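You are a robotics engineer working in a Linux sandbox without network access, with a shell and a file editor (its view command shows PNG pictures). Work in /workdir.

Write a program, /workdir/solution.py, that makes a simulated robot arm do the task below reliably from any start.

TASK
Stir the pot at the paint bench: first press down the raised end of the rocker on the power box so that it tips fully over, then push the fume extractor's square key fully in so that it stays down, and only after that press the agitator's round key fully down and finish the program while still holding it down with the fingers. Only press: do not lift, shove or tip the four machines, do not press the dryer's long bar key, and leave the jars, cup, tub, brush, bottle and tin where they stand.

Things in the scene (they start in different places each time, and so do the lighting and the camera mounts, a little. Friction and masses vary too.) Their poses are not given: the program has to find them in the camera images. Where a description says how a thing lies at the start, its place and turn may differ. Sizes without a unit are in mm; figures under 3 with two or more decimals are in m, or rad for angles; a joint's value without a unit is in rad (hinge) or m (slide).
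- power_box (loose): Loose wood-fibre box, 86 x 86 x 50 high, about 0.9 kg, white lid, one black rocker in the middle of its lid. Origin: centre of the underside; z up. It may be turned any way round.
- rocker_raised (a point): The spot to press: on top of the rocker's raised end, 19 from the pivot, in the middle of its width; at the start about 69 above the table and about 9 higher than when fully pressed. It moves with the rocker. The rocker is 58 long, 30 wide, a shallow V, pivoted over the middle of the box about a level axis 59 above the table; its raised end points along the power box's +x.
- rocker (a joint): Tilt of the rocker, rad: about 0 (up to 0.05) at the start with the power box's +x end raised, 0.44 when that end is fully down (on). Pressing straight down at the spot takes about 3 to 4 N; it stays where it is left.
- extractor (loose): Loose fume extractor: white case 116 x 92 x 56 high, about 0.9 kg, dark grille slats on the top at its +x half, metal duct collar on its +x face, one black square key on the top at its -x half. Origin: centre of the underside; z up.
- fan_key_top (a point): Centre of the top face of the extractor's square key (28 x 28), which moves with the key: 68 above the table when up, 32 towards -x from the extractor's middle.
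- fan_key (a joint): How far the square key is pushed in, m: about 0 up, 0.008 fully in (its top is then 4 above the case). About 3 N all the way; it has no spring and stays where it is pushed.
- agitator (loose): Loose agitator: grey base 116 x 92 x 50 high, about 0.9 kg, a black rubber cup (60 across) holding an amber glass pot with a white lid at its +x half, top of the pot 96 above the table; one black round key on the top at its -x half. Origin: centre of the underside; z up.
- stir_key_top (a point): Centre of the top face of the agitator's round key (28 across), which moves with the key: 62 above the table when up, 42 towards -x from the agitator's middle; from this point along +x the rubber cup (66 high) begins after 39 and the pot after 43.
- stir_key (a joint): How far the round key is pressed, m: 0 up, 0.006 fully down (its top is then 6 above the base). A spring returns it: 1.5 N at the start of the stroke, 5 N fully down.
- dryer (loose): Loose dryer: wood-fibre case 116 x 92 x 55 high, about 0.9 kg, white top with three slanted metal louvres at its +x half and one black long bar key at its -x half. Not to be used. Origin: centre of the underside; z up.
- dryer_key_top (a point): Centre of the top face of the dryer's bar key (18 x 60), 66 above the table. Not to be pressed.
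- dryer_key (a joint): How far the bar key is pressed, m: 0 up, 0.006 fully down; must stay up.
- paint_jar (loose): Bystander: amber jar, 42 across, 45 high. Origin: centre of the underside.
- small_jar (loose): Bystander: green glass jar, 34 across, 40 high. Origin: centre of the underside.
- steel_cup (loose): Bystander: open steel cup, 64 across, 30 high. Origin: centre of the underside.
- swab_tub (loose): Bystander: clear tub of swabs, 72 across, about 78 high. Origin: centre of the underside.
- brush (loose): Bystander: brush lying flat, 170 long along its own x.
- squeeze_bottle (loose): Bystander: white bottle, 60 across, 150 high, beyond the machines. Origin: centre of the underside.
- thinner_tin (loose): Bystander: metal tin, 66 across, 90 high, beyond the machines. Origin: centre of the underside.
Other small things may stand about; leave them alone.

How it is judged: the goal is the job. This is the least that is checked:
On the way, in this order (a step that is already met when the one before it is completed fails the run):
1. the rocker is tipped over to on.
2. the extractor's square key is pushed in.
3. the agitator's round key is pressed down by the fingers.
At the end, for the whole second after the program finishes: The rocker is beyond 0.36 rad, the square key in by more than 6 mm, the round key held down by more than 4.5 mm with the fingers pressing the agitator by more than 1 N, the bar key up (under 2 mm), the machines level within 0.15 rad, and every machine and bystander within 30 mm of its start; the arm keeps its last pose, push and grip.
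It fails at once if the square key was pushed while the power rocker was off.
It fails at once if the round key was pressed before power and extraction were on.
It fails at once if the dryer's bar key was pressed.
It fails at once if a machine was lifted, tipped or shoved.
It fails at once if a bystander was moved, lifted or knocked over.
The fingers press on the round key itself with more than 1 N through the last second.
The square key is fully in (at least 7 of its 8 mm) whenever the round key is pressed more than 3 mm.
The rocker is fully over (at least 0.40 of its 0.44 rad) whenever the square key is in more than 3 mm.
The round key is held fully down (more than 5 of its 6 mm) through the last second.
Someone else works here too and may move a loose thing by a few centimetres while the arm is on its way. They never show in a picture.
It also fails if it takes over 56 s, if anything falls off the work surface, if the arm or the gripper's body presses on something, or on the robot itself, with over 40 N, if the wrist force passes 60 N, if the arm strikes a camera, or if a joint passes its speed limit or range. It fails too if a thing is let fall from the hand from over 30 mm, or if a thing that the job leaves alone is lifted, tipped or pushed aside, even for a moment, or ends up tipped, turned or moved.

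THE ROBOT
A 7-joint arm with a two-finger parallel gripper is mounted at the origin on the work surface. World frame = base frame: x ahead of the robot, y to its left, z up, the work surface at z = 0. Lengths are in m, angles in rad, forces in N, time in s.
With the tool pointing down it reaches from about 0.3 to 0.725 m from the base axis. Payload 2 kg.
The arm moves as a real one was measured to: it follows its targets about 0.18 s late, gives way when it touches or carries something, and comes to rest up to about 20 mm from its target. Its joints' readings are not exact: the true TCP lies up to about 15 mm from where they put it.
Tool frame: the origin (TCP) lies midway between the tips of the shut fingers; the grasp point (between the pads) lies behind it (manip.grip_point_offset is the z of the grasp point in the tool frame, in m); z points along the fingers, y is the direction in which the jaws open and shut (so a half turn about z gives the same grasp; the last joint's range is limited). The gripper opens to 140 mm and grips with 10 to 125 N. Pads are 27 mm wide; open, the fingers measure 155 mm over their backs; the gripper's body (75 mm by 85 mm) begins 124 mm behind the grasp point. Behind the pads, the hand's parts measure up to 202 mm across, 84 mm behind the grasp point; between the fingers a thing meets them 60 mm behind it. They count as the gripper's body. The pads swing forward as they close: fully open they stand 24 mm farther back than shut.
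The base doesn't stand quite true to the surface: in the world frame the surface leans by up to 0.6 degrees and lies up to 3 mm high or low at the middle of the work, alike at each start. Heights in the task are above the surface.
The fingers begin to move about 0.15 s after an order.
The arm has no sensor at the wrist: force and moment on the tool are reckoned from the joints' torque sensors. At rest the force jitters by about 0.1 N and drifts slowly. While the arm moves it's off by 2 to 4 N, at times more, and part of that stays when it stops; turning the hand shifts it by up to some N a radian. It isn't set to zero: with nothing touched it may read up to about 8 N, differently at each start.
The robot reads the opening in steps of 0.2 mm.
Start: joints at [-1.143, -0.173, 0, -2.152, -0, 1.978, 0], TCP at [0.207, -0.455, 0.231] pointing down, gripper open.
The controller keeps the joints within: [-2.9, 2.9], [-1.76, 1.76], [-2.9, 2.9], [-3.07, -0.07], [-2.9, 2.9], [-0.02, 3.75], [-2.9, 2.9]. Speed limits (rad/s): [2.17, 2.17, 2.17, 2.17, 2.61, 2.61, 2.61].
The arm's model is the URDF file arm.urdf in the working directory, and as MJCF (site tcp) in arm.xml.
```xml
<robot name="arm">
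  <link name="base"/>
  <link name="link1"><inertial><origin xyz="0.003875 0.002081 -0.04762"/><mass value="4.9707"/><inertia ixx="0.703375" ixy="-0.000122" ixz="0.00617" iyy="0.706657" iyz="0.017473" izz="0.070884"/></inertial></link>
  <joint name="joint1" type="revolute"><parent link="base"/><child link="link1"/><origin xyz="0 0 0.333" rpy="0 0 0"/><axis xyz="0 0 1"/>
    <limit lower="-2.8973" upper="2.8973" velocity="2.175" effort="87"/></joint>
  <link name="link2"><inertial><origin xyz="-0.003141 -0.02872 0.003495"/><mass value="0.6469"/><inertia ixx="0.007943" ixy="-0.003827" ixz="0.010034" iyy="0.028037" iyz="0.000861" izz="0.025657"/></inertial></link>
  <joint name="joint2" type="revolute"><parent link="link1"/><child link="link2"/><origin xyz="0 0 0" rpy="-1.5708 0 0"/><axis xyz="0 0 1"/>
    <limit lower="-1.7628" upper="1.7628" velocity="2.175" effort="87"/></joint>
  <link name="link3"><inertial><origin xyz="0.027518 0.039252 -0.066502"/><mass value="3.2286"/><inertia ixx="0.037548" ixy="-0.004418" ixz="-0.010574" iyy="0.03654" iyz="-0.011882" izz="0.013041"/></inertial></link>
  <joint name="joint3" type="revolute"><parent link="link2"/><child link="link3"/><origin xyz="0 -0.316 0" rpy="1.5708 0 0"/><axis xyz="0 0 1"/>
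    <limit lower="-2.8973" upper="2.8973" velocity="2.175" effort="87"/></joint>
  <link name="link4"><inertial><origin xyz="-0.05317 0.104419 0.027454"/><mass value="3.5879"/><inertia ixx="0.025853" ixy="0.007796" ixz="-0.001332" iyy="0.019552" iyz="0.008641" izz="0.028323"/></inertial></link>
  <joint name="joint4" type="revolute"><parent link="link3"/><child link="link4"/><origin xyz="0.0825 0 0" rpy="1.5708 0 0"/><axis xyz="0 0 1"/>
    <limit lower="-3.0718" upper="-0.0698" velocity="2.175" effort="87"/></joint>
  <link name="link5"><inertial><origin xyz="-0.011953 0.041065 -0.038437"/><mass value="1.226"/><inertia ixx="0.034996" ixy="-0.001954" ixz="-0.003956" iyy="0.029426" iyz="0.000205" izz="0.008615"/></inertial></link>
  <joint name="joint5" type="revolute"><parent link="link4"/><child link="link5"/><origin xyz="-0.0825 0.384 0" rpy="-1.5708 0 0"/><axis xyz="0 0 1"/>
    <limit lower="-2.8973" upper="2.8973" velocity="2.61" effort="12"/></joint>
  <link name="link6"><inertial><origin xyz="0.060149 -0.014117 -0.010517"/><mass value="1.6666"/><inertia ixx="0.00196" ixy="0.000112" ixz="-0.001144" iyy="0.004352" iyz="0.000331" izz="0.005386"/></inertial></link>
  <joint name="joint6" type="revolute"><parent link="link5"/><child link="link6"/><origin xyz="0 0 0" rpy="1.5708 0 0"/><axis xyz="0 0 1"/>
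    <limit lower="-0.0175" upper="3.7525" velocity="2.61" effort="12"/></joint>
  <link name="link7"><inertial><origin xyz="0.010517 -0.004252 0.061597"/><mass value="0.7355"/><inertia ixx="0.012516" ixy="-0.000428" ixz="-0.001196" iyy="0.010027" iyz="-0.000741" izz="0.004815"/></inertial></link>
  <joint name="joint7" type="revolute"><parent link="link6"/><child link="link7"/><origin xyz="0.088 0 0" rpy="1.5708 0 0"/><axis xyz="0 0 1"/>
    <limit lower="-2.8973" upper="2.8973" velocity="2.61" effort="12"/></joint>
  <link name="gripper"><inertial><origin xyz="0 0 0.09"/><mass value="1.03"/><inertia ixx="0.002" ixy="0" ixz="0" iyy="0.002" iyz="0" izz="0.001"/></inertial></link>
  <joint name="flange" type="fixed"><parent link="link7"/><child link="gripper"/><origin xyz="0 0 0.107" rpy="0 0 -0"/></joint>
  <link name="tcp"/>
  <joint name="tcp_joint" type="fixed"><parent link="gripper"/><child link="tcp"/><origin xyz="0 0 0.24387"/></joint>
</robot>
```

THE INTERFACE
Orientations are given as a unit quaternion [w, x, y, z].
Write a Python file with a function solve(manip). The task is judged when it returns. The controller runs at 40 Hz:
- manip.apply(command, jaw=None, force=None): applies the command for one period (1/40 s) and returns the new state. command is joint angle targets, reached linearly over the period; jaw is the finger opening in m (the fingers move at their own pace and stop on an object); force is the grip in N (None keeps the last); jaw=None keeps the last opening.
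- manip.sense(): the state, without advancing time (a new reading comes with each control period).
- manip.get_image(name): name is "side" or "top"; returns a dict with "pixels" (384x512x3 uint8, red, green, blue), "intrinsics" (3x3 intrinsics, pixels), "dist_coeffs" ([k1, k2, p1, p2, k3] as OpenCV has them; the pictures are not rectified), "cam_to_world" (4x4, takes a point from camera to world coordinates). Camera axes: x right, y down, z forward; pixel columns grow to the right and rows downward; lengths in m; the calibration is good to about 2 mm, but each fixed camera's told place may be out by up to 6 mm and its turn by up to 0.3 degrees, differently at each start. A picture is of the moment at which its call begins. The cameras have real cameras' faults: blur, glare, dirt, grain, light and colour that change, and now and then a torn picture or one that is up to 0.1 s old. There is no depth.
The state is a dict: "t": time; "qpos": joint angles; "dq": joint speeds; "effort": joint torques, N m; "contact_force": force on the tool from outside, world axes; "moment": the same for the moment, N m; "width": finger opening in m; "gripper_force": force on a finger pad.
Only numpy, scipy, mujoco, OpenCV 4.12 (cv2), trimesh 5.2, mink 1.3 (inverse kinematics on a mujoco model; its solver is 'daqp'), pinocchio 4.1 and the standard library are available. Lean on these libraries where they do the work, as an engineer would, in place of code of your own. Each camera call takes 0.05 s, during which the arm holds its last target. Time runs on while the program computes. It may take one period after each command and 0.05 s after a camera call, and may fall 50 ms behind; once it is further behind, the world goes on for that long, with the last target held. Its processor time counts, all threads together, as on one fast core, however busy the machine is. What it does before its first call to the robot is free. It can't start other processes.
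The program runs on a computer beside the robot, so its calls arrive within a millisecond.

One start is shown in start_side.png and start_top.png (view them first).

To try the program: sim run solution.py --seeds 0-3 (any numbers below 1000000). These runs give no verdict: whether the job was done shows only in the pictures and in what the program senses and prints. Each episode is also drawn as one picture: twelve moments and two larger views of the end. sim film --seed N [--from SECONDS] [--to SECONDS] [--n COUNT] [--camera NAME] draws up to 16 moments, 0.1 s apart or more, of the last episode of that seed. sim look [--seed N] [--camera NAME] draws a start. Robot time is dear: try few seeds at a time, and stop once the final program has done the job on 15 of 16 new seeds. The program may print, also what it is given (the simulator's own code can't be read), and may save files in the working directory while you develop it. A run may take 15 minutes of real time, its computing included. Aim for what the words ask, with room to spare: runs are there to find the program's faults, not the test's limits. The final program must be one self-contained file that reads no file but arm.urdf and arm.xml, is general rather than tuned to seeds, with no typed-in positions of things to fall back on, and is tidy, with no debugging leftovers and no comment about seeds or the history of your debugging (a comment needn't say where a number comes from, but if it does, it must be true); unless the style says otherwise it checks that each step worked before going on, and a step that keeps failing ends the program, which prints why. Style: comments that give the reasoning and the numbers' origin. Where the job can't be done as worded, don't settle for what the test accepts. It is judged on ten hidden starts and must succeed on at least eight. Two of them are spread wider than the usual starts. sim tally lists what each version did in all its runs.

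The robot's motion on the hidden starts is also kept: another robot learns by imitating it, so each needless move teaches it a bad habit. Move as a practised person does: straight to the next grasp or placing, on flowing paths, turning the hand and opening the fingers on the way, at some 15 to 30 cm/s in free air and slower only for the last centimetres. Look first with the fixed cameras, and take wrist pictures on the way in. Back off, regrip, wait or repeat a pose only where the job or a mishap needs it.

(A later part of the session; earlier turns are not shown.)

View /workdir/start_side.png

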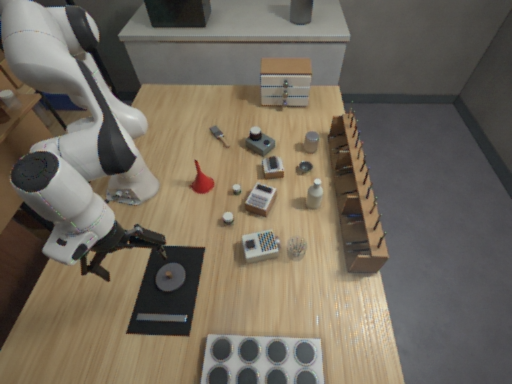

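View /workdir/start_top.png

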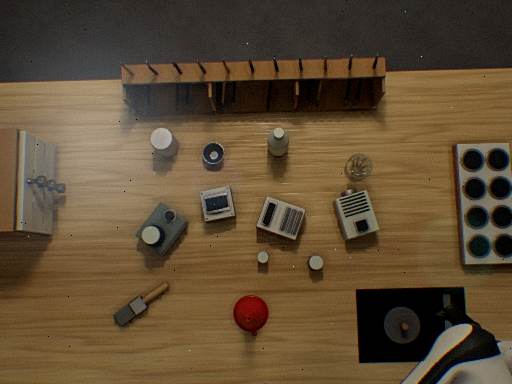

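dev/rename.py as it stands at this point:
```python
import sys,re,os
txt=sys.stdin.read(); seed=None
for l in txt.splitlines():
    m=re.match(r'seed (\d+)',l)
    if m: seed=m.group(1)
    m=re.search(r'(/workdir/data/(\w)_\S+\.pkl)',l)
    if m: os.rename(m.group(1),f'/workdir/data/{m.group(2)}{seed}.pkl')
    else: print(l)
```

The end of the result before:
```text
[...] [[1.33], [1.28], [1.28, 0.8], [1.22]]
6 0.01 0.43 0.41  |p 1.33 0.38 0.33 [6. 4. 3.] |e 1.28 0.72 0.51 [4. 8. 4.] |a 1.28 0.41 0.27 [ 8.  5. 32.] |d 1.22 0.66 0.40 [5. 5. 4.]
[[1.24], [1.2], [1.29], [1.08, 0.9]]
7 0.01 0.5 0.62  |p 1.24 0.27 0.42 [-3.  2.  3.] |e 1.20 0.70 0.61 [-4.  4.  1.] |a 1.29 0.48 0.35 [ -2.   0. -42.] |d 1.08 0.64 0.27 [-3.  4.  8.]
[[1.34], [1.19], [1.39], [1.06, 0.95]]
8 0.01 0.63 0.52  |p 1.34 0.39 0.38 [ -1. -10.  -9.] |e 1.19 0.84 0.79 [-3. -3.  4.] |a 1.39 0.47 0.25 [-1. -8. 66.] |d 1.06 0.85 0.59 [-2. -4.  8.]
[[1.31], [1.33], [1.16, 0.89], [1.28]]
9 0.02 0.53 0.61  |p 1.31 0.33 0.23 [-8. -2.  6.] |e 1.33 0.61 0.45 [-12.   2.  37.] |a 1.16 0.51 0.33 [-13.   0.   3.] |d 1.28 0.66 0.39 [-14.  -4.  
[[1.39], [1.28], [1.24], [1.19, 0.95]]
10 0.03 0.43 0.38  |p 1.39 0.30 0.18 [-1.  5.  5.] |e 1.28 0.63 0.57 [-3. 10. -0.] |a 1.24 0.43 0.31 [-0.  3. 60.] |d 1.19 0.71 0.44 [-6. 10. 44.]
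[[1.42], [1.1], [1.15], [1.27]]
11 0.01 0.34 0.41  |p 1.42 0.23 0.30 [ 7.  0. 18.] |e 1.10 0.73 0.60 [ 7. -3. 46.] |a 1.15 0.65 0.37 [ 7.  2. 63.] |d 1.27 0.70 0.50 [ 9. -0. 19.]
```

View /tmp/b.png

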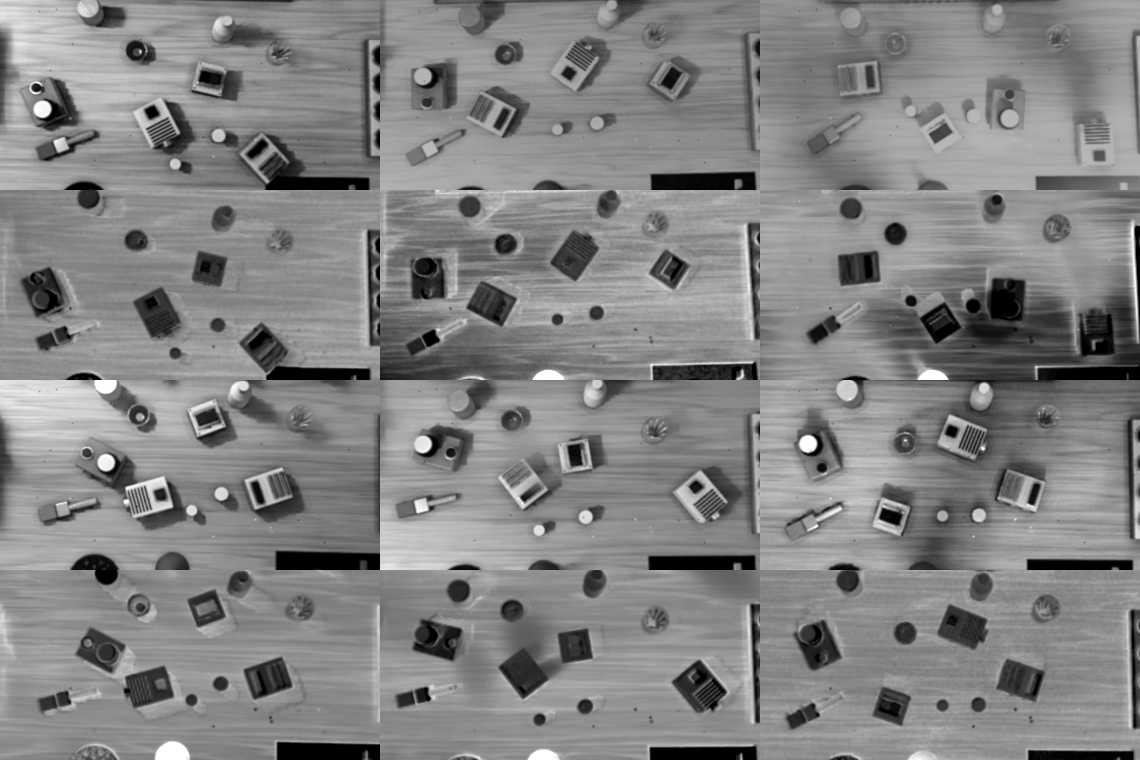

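```bash
cd /workdir; cat >> solution.py <<'E'


def survey(top, side):
    """Per machine: its pose as the top camera has it, as the side one has it, and its colours there."""
    found = {}
    for name, (score, pose) in find_machines(top).items():
        if score < 0.7:  # real machines scored 1.0 or more in trials
            raise Failure(f"the {name} is not to be seen")
        if name == "dryer":
            continue
        solid, ways = SOLIDS[name], []
        # The two cameras can disagree by 20 mm, more than one fit would close.
        starts = [fit(side, solid, pose + (0, dy, 0), steps=2, fine=3) for dy in (-0.012, 0, 0.012)]
        beside = min(starts, key=lambda result: result[1])[0]
        # The rocker's raised end stands 12 mm, or 2 px, higher than the other: fit both ways round.
        for flip in (0, np.pi) if name == "power box" else (0,):
            above, misfit, _ = fit(top, solid, pose + (0, 0, flip), steps=2)
            aside, side_misfit, colours = fit(side, solid, beside + (0, 0, flip), steps=3)
            ways.append((misfit * side_misfit, above, aside, colours))
        if DEBUG: print(name, round(score, 2), ways[0][1].round(3), np.log([w[0] for w in ways]).round(2))
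        found[name] = min(ways, key=lambda way: way[0])[1:]
    return found


def find_hand(picture, backdrop, tip, rotation, hidden):
    """Pixel at which the fingertip shows, or None. `backdrop` is the same view without the hand."""
    span = 8  # px; at 4 mm each, more than joints and camera can be out together
    box = picture.window(HAND.points @ rotation.T + tip, 3)
    area = (box[0] - span, box[1] - span, box[2] + 2 * span, box[3] + 2 * span)
    hand = 1 - HAND.draw(picture, rotation, tip, box, 4)[..., 0]
    seen, behind, visible = picture.crop(area).mean(2), backdrop.crop(area).mean(2), 1 - hidden(area)
    behind *= np.median(seen / (behind + 1e-3))
    inside = (hand * visible[span:-span, span:-span]) > 0.8
    if inside.sum() < 30:
        return None
    # The black hand darkens a pixel by its share of it times the contrast there.
    contrast = np.maximum(behind - np.percentile(seen[span:-span, span:-span][inside], 30), 0)
    darkening = np.clip(behind - seen, 0, contrast)
    shared = cv2.matchTemplate(np.float32(visible * contrast * darkening), hand, cv2.TM_CCORR)
    whole = cv2.matchTemplate(np.float32(visible * contrast ** 2), hand ** 2, cv2.TM_CCORR)
    gain = 2 * shared - whole  # squared error saved by drawing the hand there
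    u, v = cv2.minMaxLoc(gain)[3]
    if min(u, v) == 0 or max(u, v) == 2 * span or shared[v, u] <= 0.7 * whole[v, u]:
        return None
    vertex = [(a - c) / (2 * (a - 2 * b + c) - 1e-9) for a, b, c in (gain[v, u - 1:u + 2], gain[v - 1:v + 2, u])]
    return picture.project(tip) + (u - span, v - span) + vertex


# ---------------------------------------------------------------- the arm

DELAY = 0.1  # s. This and the next three lines are fitted to a recording of the arm in free air.
LAG = np.array([0.07, 0.14, 0.07, 0.15, 0.07, 0.085, 0.085])  # s, on top of the delay
FRICTION = np.array([0.004, 0.017, 0.004, 0.014, 0.017, 0.014, 0.021])  # rad each joint trails by
DROOP = np.array([0, -0.012, 0, 0.006, 0, -0.007, -0.007])  # rad it needs besides, either way
TRIM_RATE = 3.0  # 1/s; leaves some 55 degrees of phase margin with that delay and lag


class Arm:
    """Makes the fingertip, as the joints' readings have it, follow a point, pointing down."""

    def __init__(self, manip, model):
        self.manip, self.model, self.data = manip, model, mujoco.MjData(model)
        self.state = manip.sense()
        self.ik = mink.Configuration(model, self.state["qpos"])
        self.tool = mink.FrameTask("tcp", "site", position_cost=1.0, orientation_cost=0.3, lm_damping=1e-4)
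        self.elbow = mink.PostureTask(model, cost=[0, 0, 0.02, 0, 0, 0, 0])  # keep the elbow upright
        self.elbow.set_target(np.zeros(7))
        self.read(self.state)
        self.point, self.yaw = self.tip, np.arctan2(self.rotation[1, 0], self.rotation[0, 0])
        self.trim = np.zeros(3)
        self.trail = [(self.time, *self.point)]

    def read(self, state):
        self.state, self.time, self.force = state, state["t"], state["contact_force"]
        self.data.qpos[:] = state["qpos"]
        mujoco.mj_kinematics(self.model, self.data)
        mujoco.mj_comPos(self.model, self.data)
        site = self.data.site("tcp")
        self.tip, self.rotation = site.xpos.copy(), site.xmat.reshape(3, 3).copy()
        self.jacobian = np.zeros((6, 7))
        mujoco.mj_jacSite(self.model, self.data, self.jacobian[:3], self.jacobian[3:], site.id)
        self.velocity = self.jacobian[:3] @ state["dq"]

    def step_time(self):
        """Time from the last command to the next: a period, or more after a picture."""
        return self.manip.sense()["t"] - self.trail[-1][0] + PERIOD

    def drive(self, point, yaw, trim_axes=(1, 1, 1)):
        """One period towards `point`. What error is left is trimmed away along `trim_axes`."""
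        dt, before = self.step_time(), self.ik.q
        rotation = mink.SO3.from_rpy_radians(np.pi, 0, yaw)
        self.tool.set_target(mink.SE3.from_rotation_and_translation(rotation, point))
        for _ in range(2):
            self.ik.integrate_inplace(mink.solve_ik(self.ik, [self.tool, self.elbow], 1.0, "daqp", 1e-6), 1.0)
        speed = (self.ik.q - before) / dt
        trim = np.linalg.pinv(self.jacobian)[:, :3] @ self.trim
        command = self.ik.q + LAG * speed + FRICTION * np.tanh(speed / 0.02) + DROOP + trim
        self.read(self.manip.apply(command, jaw=0.0, force=40))
        self.point, self.yaw = point, yaw
        self.trail = self.trail[-11:] + [(self.time, *point)]
        times, *axes = np.transpose(self.trail)
        self.error = np.array([np.interp(self.time - DELAY, times, axis) for axis in axes]) - self.tip
        self.trim = np.clip(self.trim + TRIM_RATE * min(dt, 0.08) * self.error * trim_axes, -0.02, 0.02)

    def shadow(self, picture, offset, with_hand):
        """A function that gives the pixels of a box which the arm, `offset` from its readings, may hide."""
        elbow, wrist, knee = (self.data.body(name).xpos for name in ("link4", "link5", "link7"))
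        flange, grip = self.tip + np.array([[0, 0, -0.28], [0.05, 0.05, -0.29]]) @ self.rotation.T
        limbs = [(elbow, wrist, 0.1), (wrist, knee, 0.065), (knee, flange, 0.055), (flange, grip, 0.045)]
        tip, rotation = self.tip + offset, self.rotation

        def hidden(box):
            mask = np.zeros((box[3], box[2]), np.uint8)
            if with_hand:
                hand = HAND.draw(picture, rotation, tip, box, 1)[..., 0] < 0.9
                mask = cv2.dilate(np.uint8(hand), np.ones((3, 3)))
            for a, b, radius in limbs:
                ends = np.array([a, b]) + offset
                thickness = 2 * radius * picture.K[0, 0] / np.min((ends - picture.eye) @ picture.R[:, 2])
                cv2.line(mask, *np.round(picture.project(ends) - box[:2]).astype(int).tolist(), 1, int(thickness))
            return np.float32(mask)

        return hidden


# ---------------------------------------------------------------- what is known of the scene

class Errors:
    """Kalman filter of all that lies between the joints' readings and the keys.

    The errors are small, so every relation is linear. Each spread is about half the task's bound.
    """

    SPREADS = {"joints": [0.005] * 7,  # rad; together about 5 mm along each axis at the fingertip
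               "play": [0.001] * 3,  # what joint offsets do not explain; it changes as the arm moves
               "top": [0.003] * 3 + [0.0025] * 3, "side": [0.003] * 3 + [0.0025] * 3,  # place, turn
               "table": [0.002, 0.006, 0.006],  # height, lean along x and y
               "power box": [0.05] * 2, "extractor": [0.05] * 2, "agitator": [0.05] * 2}  # x, y

    def __init__(self):
        spreads = np.concatenate(list(self.SPREADS.values()))
        self.mean, self.covariance = np.zeros(len(spreads)), np.diag(spreads ** 2)
        ends = np.cumsum([len(spread) for spread in self.SPREADS.values()])
        self.pick = dict(zip(self.SPREADS, np.split(np.eye(len(spreads)), ends[:-1])))

    def of_tip(self, arm):
        """Matrix that takes the errors to the true fingertip's offset from the one read."""
        return arm.jacobian[:3] @ self.pick["joints"] + self.pick["play"]

    def of_point(self, machine, point):
        """The same for a point on a machine; the table's height is told for the middle of the work."""
        return np.vstack([self.pick[machine], np.array([1, point[0] - 0.5, point[1]]) @ self.pick["table"]])

    def of_view(self, camera, picture, point):
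        """The same for the shift that a camera's errors seem to give `point`."""
        return np.c_[-np.eye(3), np.cross(np.eye(3), point - picture.eye)] @ self.pick[camera]

    def loosen(self, part, spread):
        self.covariance += spread ** 2 * self.pick[part].T @ self.pick[part]

    def update(self, matrix, measured, noise):
        """Takes in a measurement unless it is over 4 standard deviations out; says whether it did."""
        surprise = measured - matrix @ self.mean
        weight = np.linalg.inv(matrix @ self.covariance @ matrix.T + noise)
        if DEBUG > 1: print("      surprise", surprise.round(4), round(surprise @ weight @ surprise, 1))
        if surprise @ weight @ surprise > 16:
            return False
        gain = self.covariance @ matrix.T @ weight
        self.mean += gain @ surprise
        self.covariance -= gain @ matrix @ self.covariance
        return True


class Scene:
    """Keeps track of the three machines and of the fingers among them."""

    def __init__(self, manip, arm):
        self.manip, self.arm, self.errors = manip, arm, Errors()
        shots = [[manip.get_image(camera) for camera in ("top", "side")] for _ in range(4)]
        top, self.backdrop = (Picture(*series) for series in zip(*shots))
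        self.pose, self.seen_at, self.colours = {}, {}, {}
        for name, (above, aside, colours) in survey(top, self.backdrop).items():
            self.pose[name], self.seen_at[name], self.colours[name] = above, aside, colours
            self.note_machine(name, "top", top, above)
            self.note_machine(name, "side", self.backdrop, aside)
        self.looked = self.hand_seen = -np.inf
        self.last_tip, self.suspect = arm.tip, None

    def note_machine(self, name, camera, picture, pose):
        point = np.r_[self.pose[name][:2], TOP_HEIGHT]
        slope = picture.slope(point)
        matrix = slope @ (self.errors.of_point(name, point) + self.errors.of_view(camera, picture, point))
        self.errors.update(matrix, slope[:, :2] @ (pose[:2] - point[:2]), 0.4 ** 2 * np.eye(2))

    def offset(self, name, spot):
        """(point, matrix): `spot` of a machine, and what takes the errors to the joints' view of it."""
        point = turn("z", self.pose[name][2]) @ spot + (*self.pose[name][:2], 0)
        return point, self.errors.of_point(name, point) - self.errors.of_tip(self.arm)

    def aim(self, name, spot):
        """Where the joints' readings will put the fingertip when it is truly at `spot` of a machine."""
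        point, matrix = self.offset(name, spot)
        return point + matrix @ self.errors.mean

    def look(self, name):
        """One side picture: measures the fingers and checks the machine's place."""
        arm, errors = self.arm, self.errors
        arm.read(self.manip.sense())
        picture, self.looked = Picture(self.manip.get_image("side")), arm.time
        errors.loosen("play", 0.003 * np.linalg.norm(arm.tip - self.last_tip) ** 0.5)  # 2 mm over 45 cm
        self.last_tip = arm.tip
        matrix = errors.of_tip(arm) + errors.of_view("side", picture, arm.tip)
        shift = matrix @ errors.mean
        pixel = find_hand(picture, self.backdrop, arm.tip + shift, arm.rotation, arm.shadow(picture, shift, False))
        if DEBUG > 1: print("   look", round(arm.time, 2), arm.tip.round(3), arm.velocity.round(2), pixel is not None and (pixel - picture.project(arm.tip)).round(2))
        if pixel is not None:
            slope = picture.slope(arm.tip)
            smear = slope @ arm.velocity * 0.04  # the picture may be blurred or a little old
            if errors.update(slope @ matrix, pixel - picture.project(arm.tip),
                             0.5 ** 2 * np.eye(2) + np.outer(smear, smear)):
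                self.hand_seen = arm.time
        self.follow(name, picture, arm.shadow(picture, matrix @ errors.mean, True))

    def follow(self, name, picture, hidden):
        """Notices that a machine has been moved. Two pictures must agree, as one may be torn."""
        solid, old = SOLIDS[name], self.seen_at[name]
        pose, score, staying = search(picture, solid, old, self.colours[name], 0.07, hidden=hidden)
        if DEBUG > 1: print("      follow", (pose - old).round(3), round(score, 2), round(staying, 2))
        if staying > score - 0.03 or score < 0.45:
            self.suspect = None
            return
        pose = search(picture, solid, pose, self.colours[name], 0.015, (0, -0.2, 0.2), hidden)[0]
        pose = fit(picture, solid, pose, hidden, steps=3, fine=3)[0]
        if self.suspect is None or np.linalg.norm(pose[:2] - self.suspect[:2]) > 0.008:
            self.suspect = pose
            return
        pose, self.suspect = (pose + self.suspect) / 2, None
        print(f"the {name} has been moved by {np.linalg.norm(pose[:2] - old[:2]) * 1000:.0f} mm")
        self.pose[name], self.seen_at[name] = self.pose[name] + pose - old, pose
        self.errors.loosen(name, 0.003)


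# ---------------------------------------------------------------- moving and pressing

CRUISE = 0.28  # m/s
ACCELERATION = 0.7  # m/s^2
PRESS_SPEED = 0.04  # m/s
HOVER = 0.03  # the arc ends this far above a key
BLIND = 0.012  # from this far above a key on, the fingers may touch it and go by feel alone
LOOK_FROM = 0.16  # length of the arc's last stretch, where pictures are taken
LOOK_EVERY = 0.2  # s
PRESS_FORCE = 10.0  # N: the stiffest key's 5 N, and as much again for the force reading's error


def arc(start, lift, end):
    """A path straight up by `lift`, over, and straight down to `end`: (times, points, length left).

    The curve is a cubic Bezier one. Its upright handles of 8 cm or more clear the agitator's pot,
    the tallest thing among the machines, even from the key right beside it.
    """
    rise = start + lift * UP
    handle = 0.08 + 0.06 * np.linalg.norm(end - rise)
    level = end[2] + handle
    second = np.r_[rise[:2], level] if lift else np.r_[(2 * rise[:2] + end[:2]) / 3, rise[2]]
    u = np.linspace(0, 1, 200)[:, None]
    points = (1 - u) ** 3 * rise + 3 * u * (1 - u) ** 2 * second + 3 * u ** 2 * (1 - u) * (end + handle * UP) + u ** 3 * end
    if lift:
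        points = np.vstack([np.linspace(start, rise, 20, endpoint=False), points])
    lengths = np.linalg.norm(np.diff(points, axis=0), axis=1)
    done = np.r_[0, np.cumsum(lengths)]
    left = done[-1] - done
    # Braking is gentler than starting, which leaves time for the pictures.
    speed = np.minimum(CRUISE, np.sqrt(np.minimum(2 * ACCELERATION * done, PRESS_SPEED ** 2 + ACCELERATION * left)))
    return np.r_[0, np.cumsum(2 * lengths / (speed[1:] + speed[:-1]))], points, left


def approach(arm, scene, name, spot, yaw, lift):
    """Brings the fingertip to just above `spot`, on its way down. Returns the force read in free air."""
    planned = scene.aim(name, spot)
    times, points, left = arc(arm.point, lift, planned + HOVER * UP)
    first_yaw, clock, sunk, readings = arm.yaw, 0.0, 0.0, []
    eased = shift = np.zeros(3)
    while True:
        dt = arm.step_time()
        goal = scene.aim(name, spot)
        # Corrections of the aim come in through two lags in a row, so the path stays smooth.
        eased = eased + (goal - planned - eased) * (1 - np.exp(-dt / 0.1))
        shift = shift + (eased - shift) * (1 - np.exp(-dt / 0.1))
        clock += dt
        if clock > times[-1]:
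            # Below the arc, sink only as fast as the fingers close in on the spot.
            miss = np.linalg.norm((arm.tip - goal)[:2])
            sure = scene.suspect is None and arm.time - scene.hand_seen < 1.5
            sunk += PRESS_SPEED * min(dt, clock - times[-1]) * np.clip((0.009 - miss) / 0.004, 0, 1) * sure
            readings.append(arm.force)
            if sunk > HOVER - BLIND:
                return np.median(readings[-10:], axis=0)
            if clock > times[-1] + 4:
                raise Failure(f"the fingers cannot be brought over the {name}'s key, or seen there")
        u = min(clock / (0.9 * times[-1]), 1)
        point = np.array([np.interp(clock, times, axis) for axis in points.T]) + shift - sunk * UP
        arm.drive(point, first_yaw + (yaw - first_yaw) * u * u * (3 - 2 * u))
        if np.interp(clock, times, left) < LOOK_FROM and arm.time - scene.looked > LOOK_EVERY - PERIOD / 2:
            scene.look(name)


def press(arm, free_force, floor):
    """Sinks until the push is firm. Returns rows of (height, push), or None if `floor` came first."""
    record, touched = [], False
    while not record or record[-1][1] < PRESS_FORCE:
        # Once touching, trimming would only shove the machine sideways.
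        arm.drive(arm.point - PRESS_SPEED * arm.step_time() * UP, arm.yaw, (0, 0, 0) if touched else (1, 1, 0))
        record.append((arm.tip[2], arm.force[2] - free_force[2]))
        touched = touched or record[-1][1] > 2
        if arm.tip[2] < floor or arm.point[2] < floor - 0.04:
            return None
    return np.array(record)
E
cat > dev/h.py <<'E'
import sys,os,time,pickle,numpy as np
class Rec:
    def __init__(s,m): s.m=m;s.log=[];s.ims=[];s.marks=[]
    def sense(s): return s.m.sense()
    def apply(s,c,jaw=None,force=None):
        st=s.m.apply(c,jaw=jaw,force=force);s.log.append((np.array(c),st));return st
    def get_image(s,n):
        st=s.m.sense();im=s.m.get_image(n);s.ims.append(dict(im,name=n,t=st['t'],q=st['qpos'],state=st));return im
    def save(s,p='r'):
        f=f'/workdir/data/{p}_{int(time.time()*1000)}_{os.getpid()}.pkl';pickle.dump((s.log,s.ims,s.marks),open(f,'wb'));print(f)
E
cat > dev/probe_tail.py <<'E'

def solve(manip):
    global DEBUG
    DEBUG=2
    m=Rec(manip)
    try:
        arm=Arm(m,mujoco.MjModel.from_xml_path("arm.xml"));sc=Scene(m,arm);arm.trail=[(m.sense()['t'],*arm.point)]
        print('t',m.sense()['t'])
        a=sc.pose['power box'][2];y=(a+np.pi)%np.pi-np.pi;lift=0
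        for name,spot,yaw in [('power box',(-.022,0,.072),y),('power box',(0.022,0,.072),y),('power box',(0,.026,.072),y),('power box',(0,.039,.072),y),('extractor',(-.032,0,.068),-np.pi/2),('agitator',(-.042,0,.062),-np.pi/2)]:
            f=approach(arm,sc,name,np.array(spot),yaw,lift);t0=arm.time;g=sc.aim(name,np.array(spot))
            r=press(arm,f,.03);t1=arm.time
            for _ in range(12): arm.drive(arm.point,arm.yaw,(0,0,0))
            print(name,spot,'t',t0,t1,'miss',((arm.tip-g)[:2]*1e3).round(1),'stop',((arm.tip[2]-g[2]+spot[2])*1e3).round(1),'F',(arm.force-f).round(1),'over',(arm.tip-arm.point).round(4),'tip err',(sc.errors.of_tip(arm)@sc.errors.mean*1e3).round(1))
            m.marks.append((name,t0,t1,g-(0,0,spot[2]),f));lift=arm.tip[2]-arm.point[2]+.02;DEBUG=1
    finally: m.save('p')
E
cat dev/h.py solution.py dev/probe_tail.py > dev/probe.py; sim run dev/probe.py --seeds 6,7 | python dev/rename.py
```

```text
seed 6: ran (24.76 s, 0.23 s of it while the program computed)
  peaks (forces smoothed over 0.04 s; joint_speed as a share of its limit): {'wrist_N': 24.78, 'joint_speed': 0.46}
  printed:
    [[1.33], [1.28], [1.28, 0.8], [1.22]]
    power box 1.33 [0.434 0.109 1.257] [-2.08 -2.68]
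    extractor 1.28 [ 0.66  -0.085  4.334] [-1.02]
    agitator 1.28 [0.603 0.321 0.481] [-2.17]
          surprise [0. 0.] 0.0
          surprise [ 1.4794 -0.6067] 1.2
          surprise [-0.5246 -1.0277] 0.0
          surprise [-0.2361 -0.9375] 1.6
          surprise [-1.1023 -0.8736] 0.0
          surprise [0.5217 0.1926] 0.9
    t 0.6333
       look 2.68 [ 0.392 -0.002  0.197] [ 0.1   0.26 -0.06] [ 0.13 -0.6 ]
          surprise [-0.6852 -0.1839] 0.3
          follow [0. 0. 0.] 0.96 0.96
       look 2.88 [0.41  0.046 0.182] [ 0.1   0.24 -0.09] [-0.   -0.68]
          surprise [-0.3826 -0.0127] 0.1
          follow [0. 0. 0.] 0.96 0.96
       look 3.08 [0.429 0.092 0.158] [ 0.08  0.21 -0.14] [-0.16 -0.45]
          surprise [-0.4543  0.2657] 0.1
          follow [0. 0. 0.] 0.96 0.96
       look 3.28 [0.439 0.123 0.128] [ 0.03  0.1  -0.15] [-0.28 -0.59]
          surprise [-0.4014 -0.0325] 0.2
          follow [0. 0. 0.] 0.96 0.96
       look 3.48 [0.436 0.131 0.099] [-0.01 -0.   -0.11] [-0.28 -0.29]
          surprise [-0.2006  0.2034] 0.1
          follow [0. 0. 0.] 0.95 0.95
       look 3.68 [0.439 0.13  0.092] [0.08 0.01 0.07] [-0.37 -0.35]
          surprise [-0.2105  0.1115] 0.1
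          follow [0. 0. 0.] 0.94 0.94
       look 3.88 [0.457 0.134 0.109] [ 0. -0.  0.] [-0.37 -0.39]
          surprise [-0.1822  0.058 ] 0.1
          follow [0. 0. 0.] 0.95 0.95
       look 4.08 [0.456 0.133 0.108] [-0. -0. -0.] [-0.37 -0.38]
          surprise [-0.1253  0.0474] 0.1
          follow [0. 0. 0.] 0.95 0.95
       look 4.28 [0.452 0.132 0.105] [-0.06 -0.02 -0.05] [-0.32 -0.42]
          surprise [-0.0509 -0.0091] 0.0
          follow [0. 0. 0.] 0.95 0.95
       look 4.48 [0.439 0.129 0.088] [-0.04 -0.01 -0.09] [-0.34 -0.28]
          surprise [-0.066   0.1457] 0.0
          follow [0. 0. 0.] 0.94 0.94
       look 4.68 [0.441 0.129 0.083] [0.05 0.01 0.03] [-0.38 -0.23]
          surprise [-0.095   0.1796] 0.1
          follow [0. 0. 0.] 0.94 0.94
    power box (-0.022, 0, 0.072) t 4.7833 5.2333 miss [3.9 0.4] stop 70.4 F [-1.6  1.1  1.2] over [0.0039 0.0004 0.0043] tip err [-3.1  0.2 -1. ]
    the power box has been moved by 8 mm
    power box (0.022, 0, 0.072) t 8.2583 8.8583 miss [ 2.5 -2.7] stop 67.1 F [ 0.1 -0.2 -0.2] over [ 0.0024 -0.0026  0.0067] tip err [-3.1 -0.1 -1.7]
    power box (0, 0.026, 0.072) t 11.8583 12.5583 miss [2.  0.7] stop 68.2 F [-0.5 -0.5 -0.3] over [0.002  0.0006 0.0114] tip err [-3.6 -0.7 -2.2]
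    power box (0, 0.039, 0.072) t 15.4083 16.2333 miss [3.1 1.2] stop 56.4 F [-0.1 -0.3  0.2] over [0.0032 0.0011 0.0046] tip err [-4.  -0.5 -2.3]
    extractor (-0.032, 0, 0.068) t 18.9583 19.4583 miss [2.2 0.4] stop 68.7 F [0.4 0.3 0.2] over [0.0023 0.0004 0.0086] tip err [-3.6  4.3 -2.7]
    agitator (-0.042, 0, 0.062) t 22.3333 23.1583 miss [6.4 1.9] stop 62.8 F [-1.1 -3.6  1.9] over [0.0065 0.0019 0.0211] tip err [-4.9  2.2 -6.5]
seed 7: ran (22.4 s, 0.17 s of it while the program computed)
  peaks (forces smoothed over 0.04 s; joint_speed as a share of its limit): {'wrist_N': 36.99, 'joint_speed': 0.46}
  printed:
    [[1.24], [1.2], [1.29], [1.08, 0.9]]
    power box 1.24 [0.628 0.129 2.1  ] [-2.24 -2.64]
    extractor 1.2 [ 0.622 -0.054  4.494] [-0.83]
    agitator 1.29 [ 0.408 -0.202  4.393] [-1.78]
          surprise [0. 0.] 0.0
          surprise [-0.4924 -0.412 ] 0.2
          surprise [-0.2884  0.3618] 0.0
          surprise [-0.5232 -0.1547] 0.6
          surprise [-0.4161  0.6089] 0.0
          surprise [0.2982 0.55  ] 0.8
    t 0.575
       look 2.95 [0.534 0.027 0.194] [ 0.15  0.23 -0.06] [-2.13 -0.34]
          surprise [-1.8282 -0.1471] 1.2
          follow [0. 0. 0.] 0.93 0.93
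       look 3.15 [0.563 0.069 0.179] [ 0.16  0.21 -0.08] [-2.27 -0.86]
          surprise [-1.1168 -0.0621] 0.9
          follow [0. 0. 0.] 0.93 0.93
       look 3.35 [0.592 0.109 0.158] [ 0.12  0.18 -0.13] [-2.37 -1.05]
          surprise [-0.9945 -0.0529] 0.6
          follow [0. 0. 0.] 0.92 0.92
       look 3.55 [0.609 0.137 0.129] [ 0.05  0.09 -0.15] [-2.22 -0.84]
          surprise [-0.6262  0.161 ] 0.5
          follow [0. 0. 0.] 0.92 0.92
       look 3.75 [0.614 0.145 0.103] [-0.01 -0.01 -0.1 ] [-2.01 -0.33]
          surprise [-0.0542  0.5105] 0.3
          follow [0. 0. 0.] 0.91 0.91
       look 3.95 [0.612 0.14  0.092] [ 0.05 -0.01  0.05] [-2.16 -0.07]
          surprise [-0.2075  0.7112] 1.2
          follow [0. 0. 0.] 0.89 0.89
       look 4.15 [0.627 0.142 0.109] [0.01 0.   0.02] [-2.34 -0.06]
          surprise [-0.358   0.5393] 1.1
          follow [0. 0. 0.] 0.89 0.89
       look 4.35 [0.623 0.141 0.099] [-0.03 -0.   -0.08] [-2.08 -0.44]
          surprise [0.0071 0.0215] 0.0
          follow [0. 0. 0.] 0.89 0.89
    power box (-0.022, 0, 0.072) t 4.475 4.875 miss [4.  1.2] stop 74.9 F [-0.5  1.   0.6] over [0.0041 0.0013 0.0068] tip err [-4.8  2.  -1.5]
    the power box has been moved by 8 mm
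    power box (0.022, 0, 0.072) t 7.275 7.525 miss [3.5 0.1] stop 69.1 F [ 0.4  2.2 -1. ] over [ 0.0039  0.0003 -0.0051] tip err [-4.3  1.3 -1.6]
    power box (0, 0.026, 0.072) t 10.25 10.975 miss [-0.4 -0.2] stop 70.1 F [-0.1 -0.4 -1.1] over [-0.0002  0.0008  0.0156] tip err [-4.7  0.2 -1.9]
    power box (0, 0.039, 0.072) t 13.05 13.675 miss [7.2 1.4] stop 65.4 F [-0.7 -1.8 -2.6] over [0.007  0.0013 0.0054] tip err [-5.   0.  -0.6]
    extractor (-0.032, 0, 0.068) t 16.925 17.25 miss [-0.7 -2.4] stop 73.0 F [ 1.2 -0.1  0.4] over [-0.0005 -0.0022  0.0053] tip err [-4.  -1.2 -0.4]
    agitator (-0.042, 0, 0.062) t 20.4 20.8 miss [-10.3   4.4] stop 61.4 F [-5.7  0.8  5.1] over [-0.0104  0.0043  0.0008] tip err [-2.7  3.9 -2.2]
seed 6 drawn, picture: /workdir/pics/film_18_6.png
seed 7 drawn, picture: /workdir/pics/film_18_7.png
2 run
```

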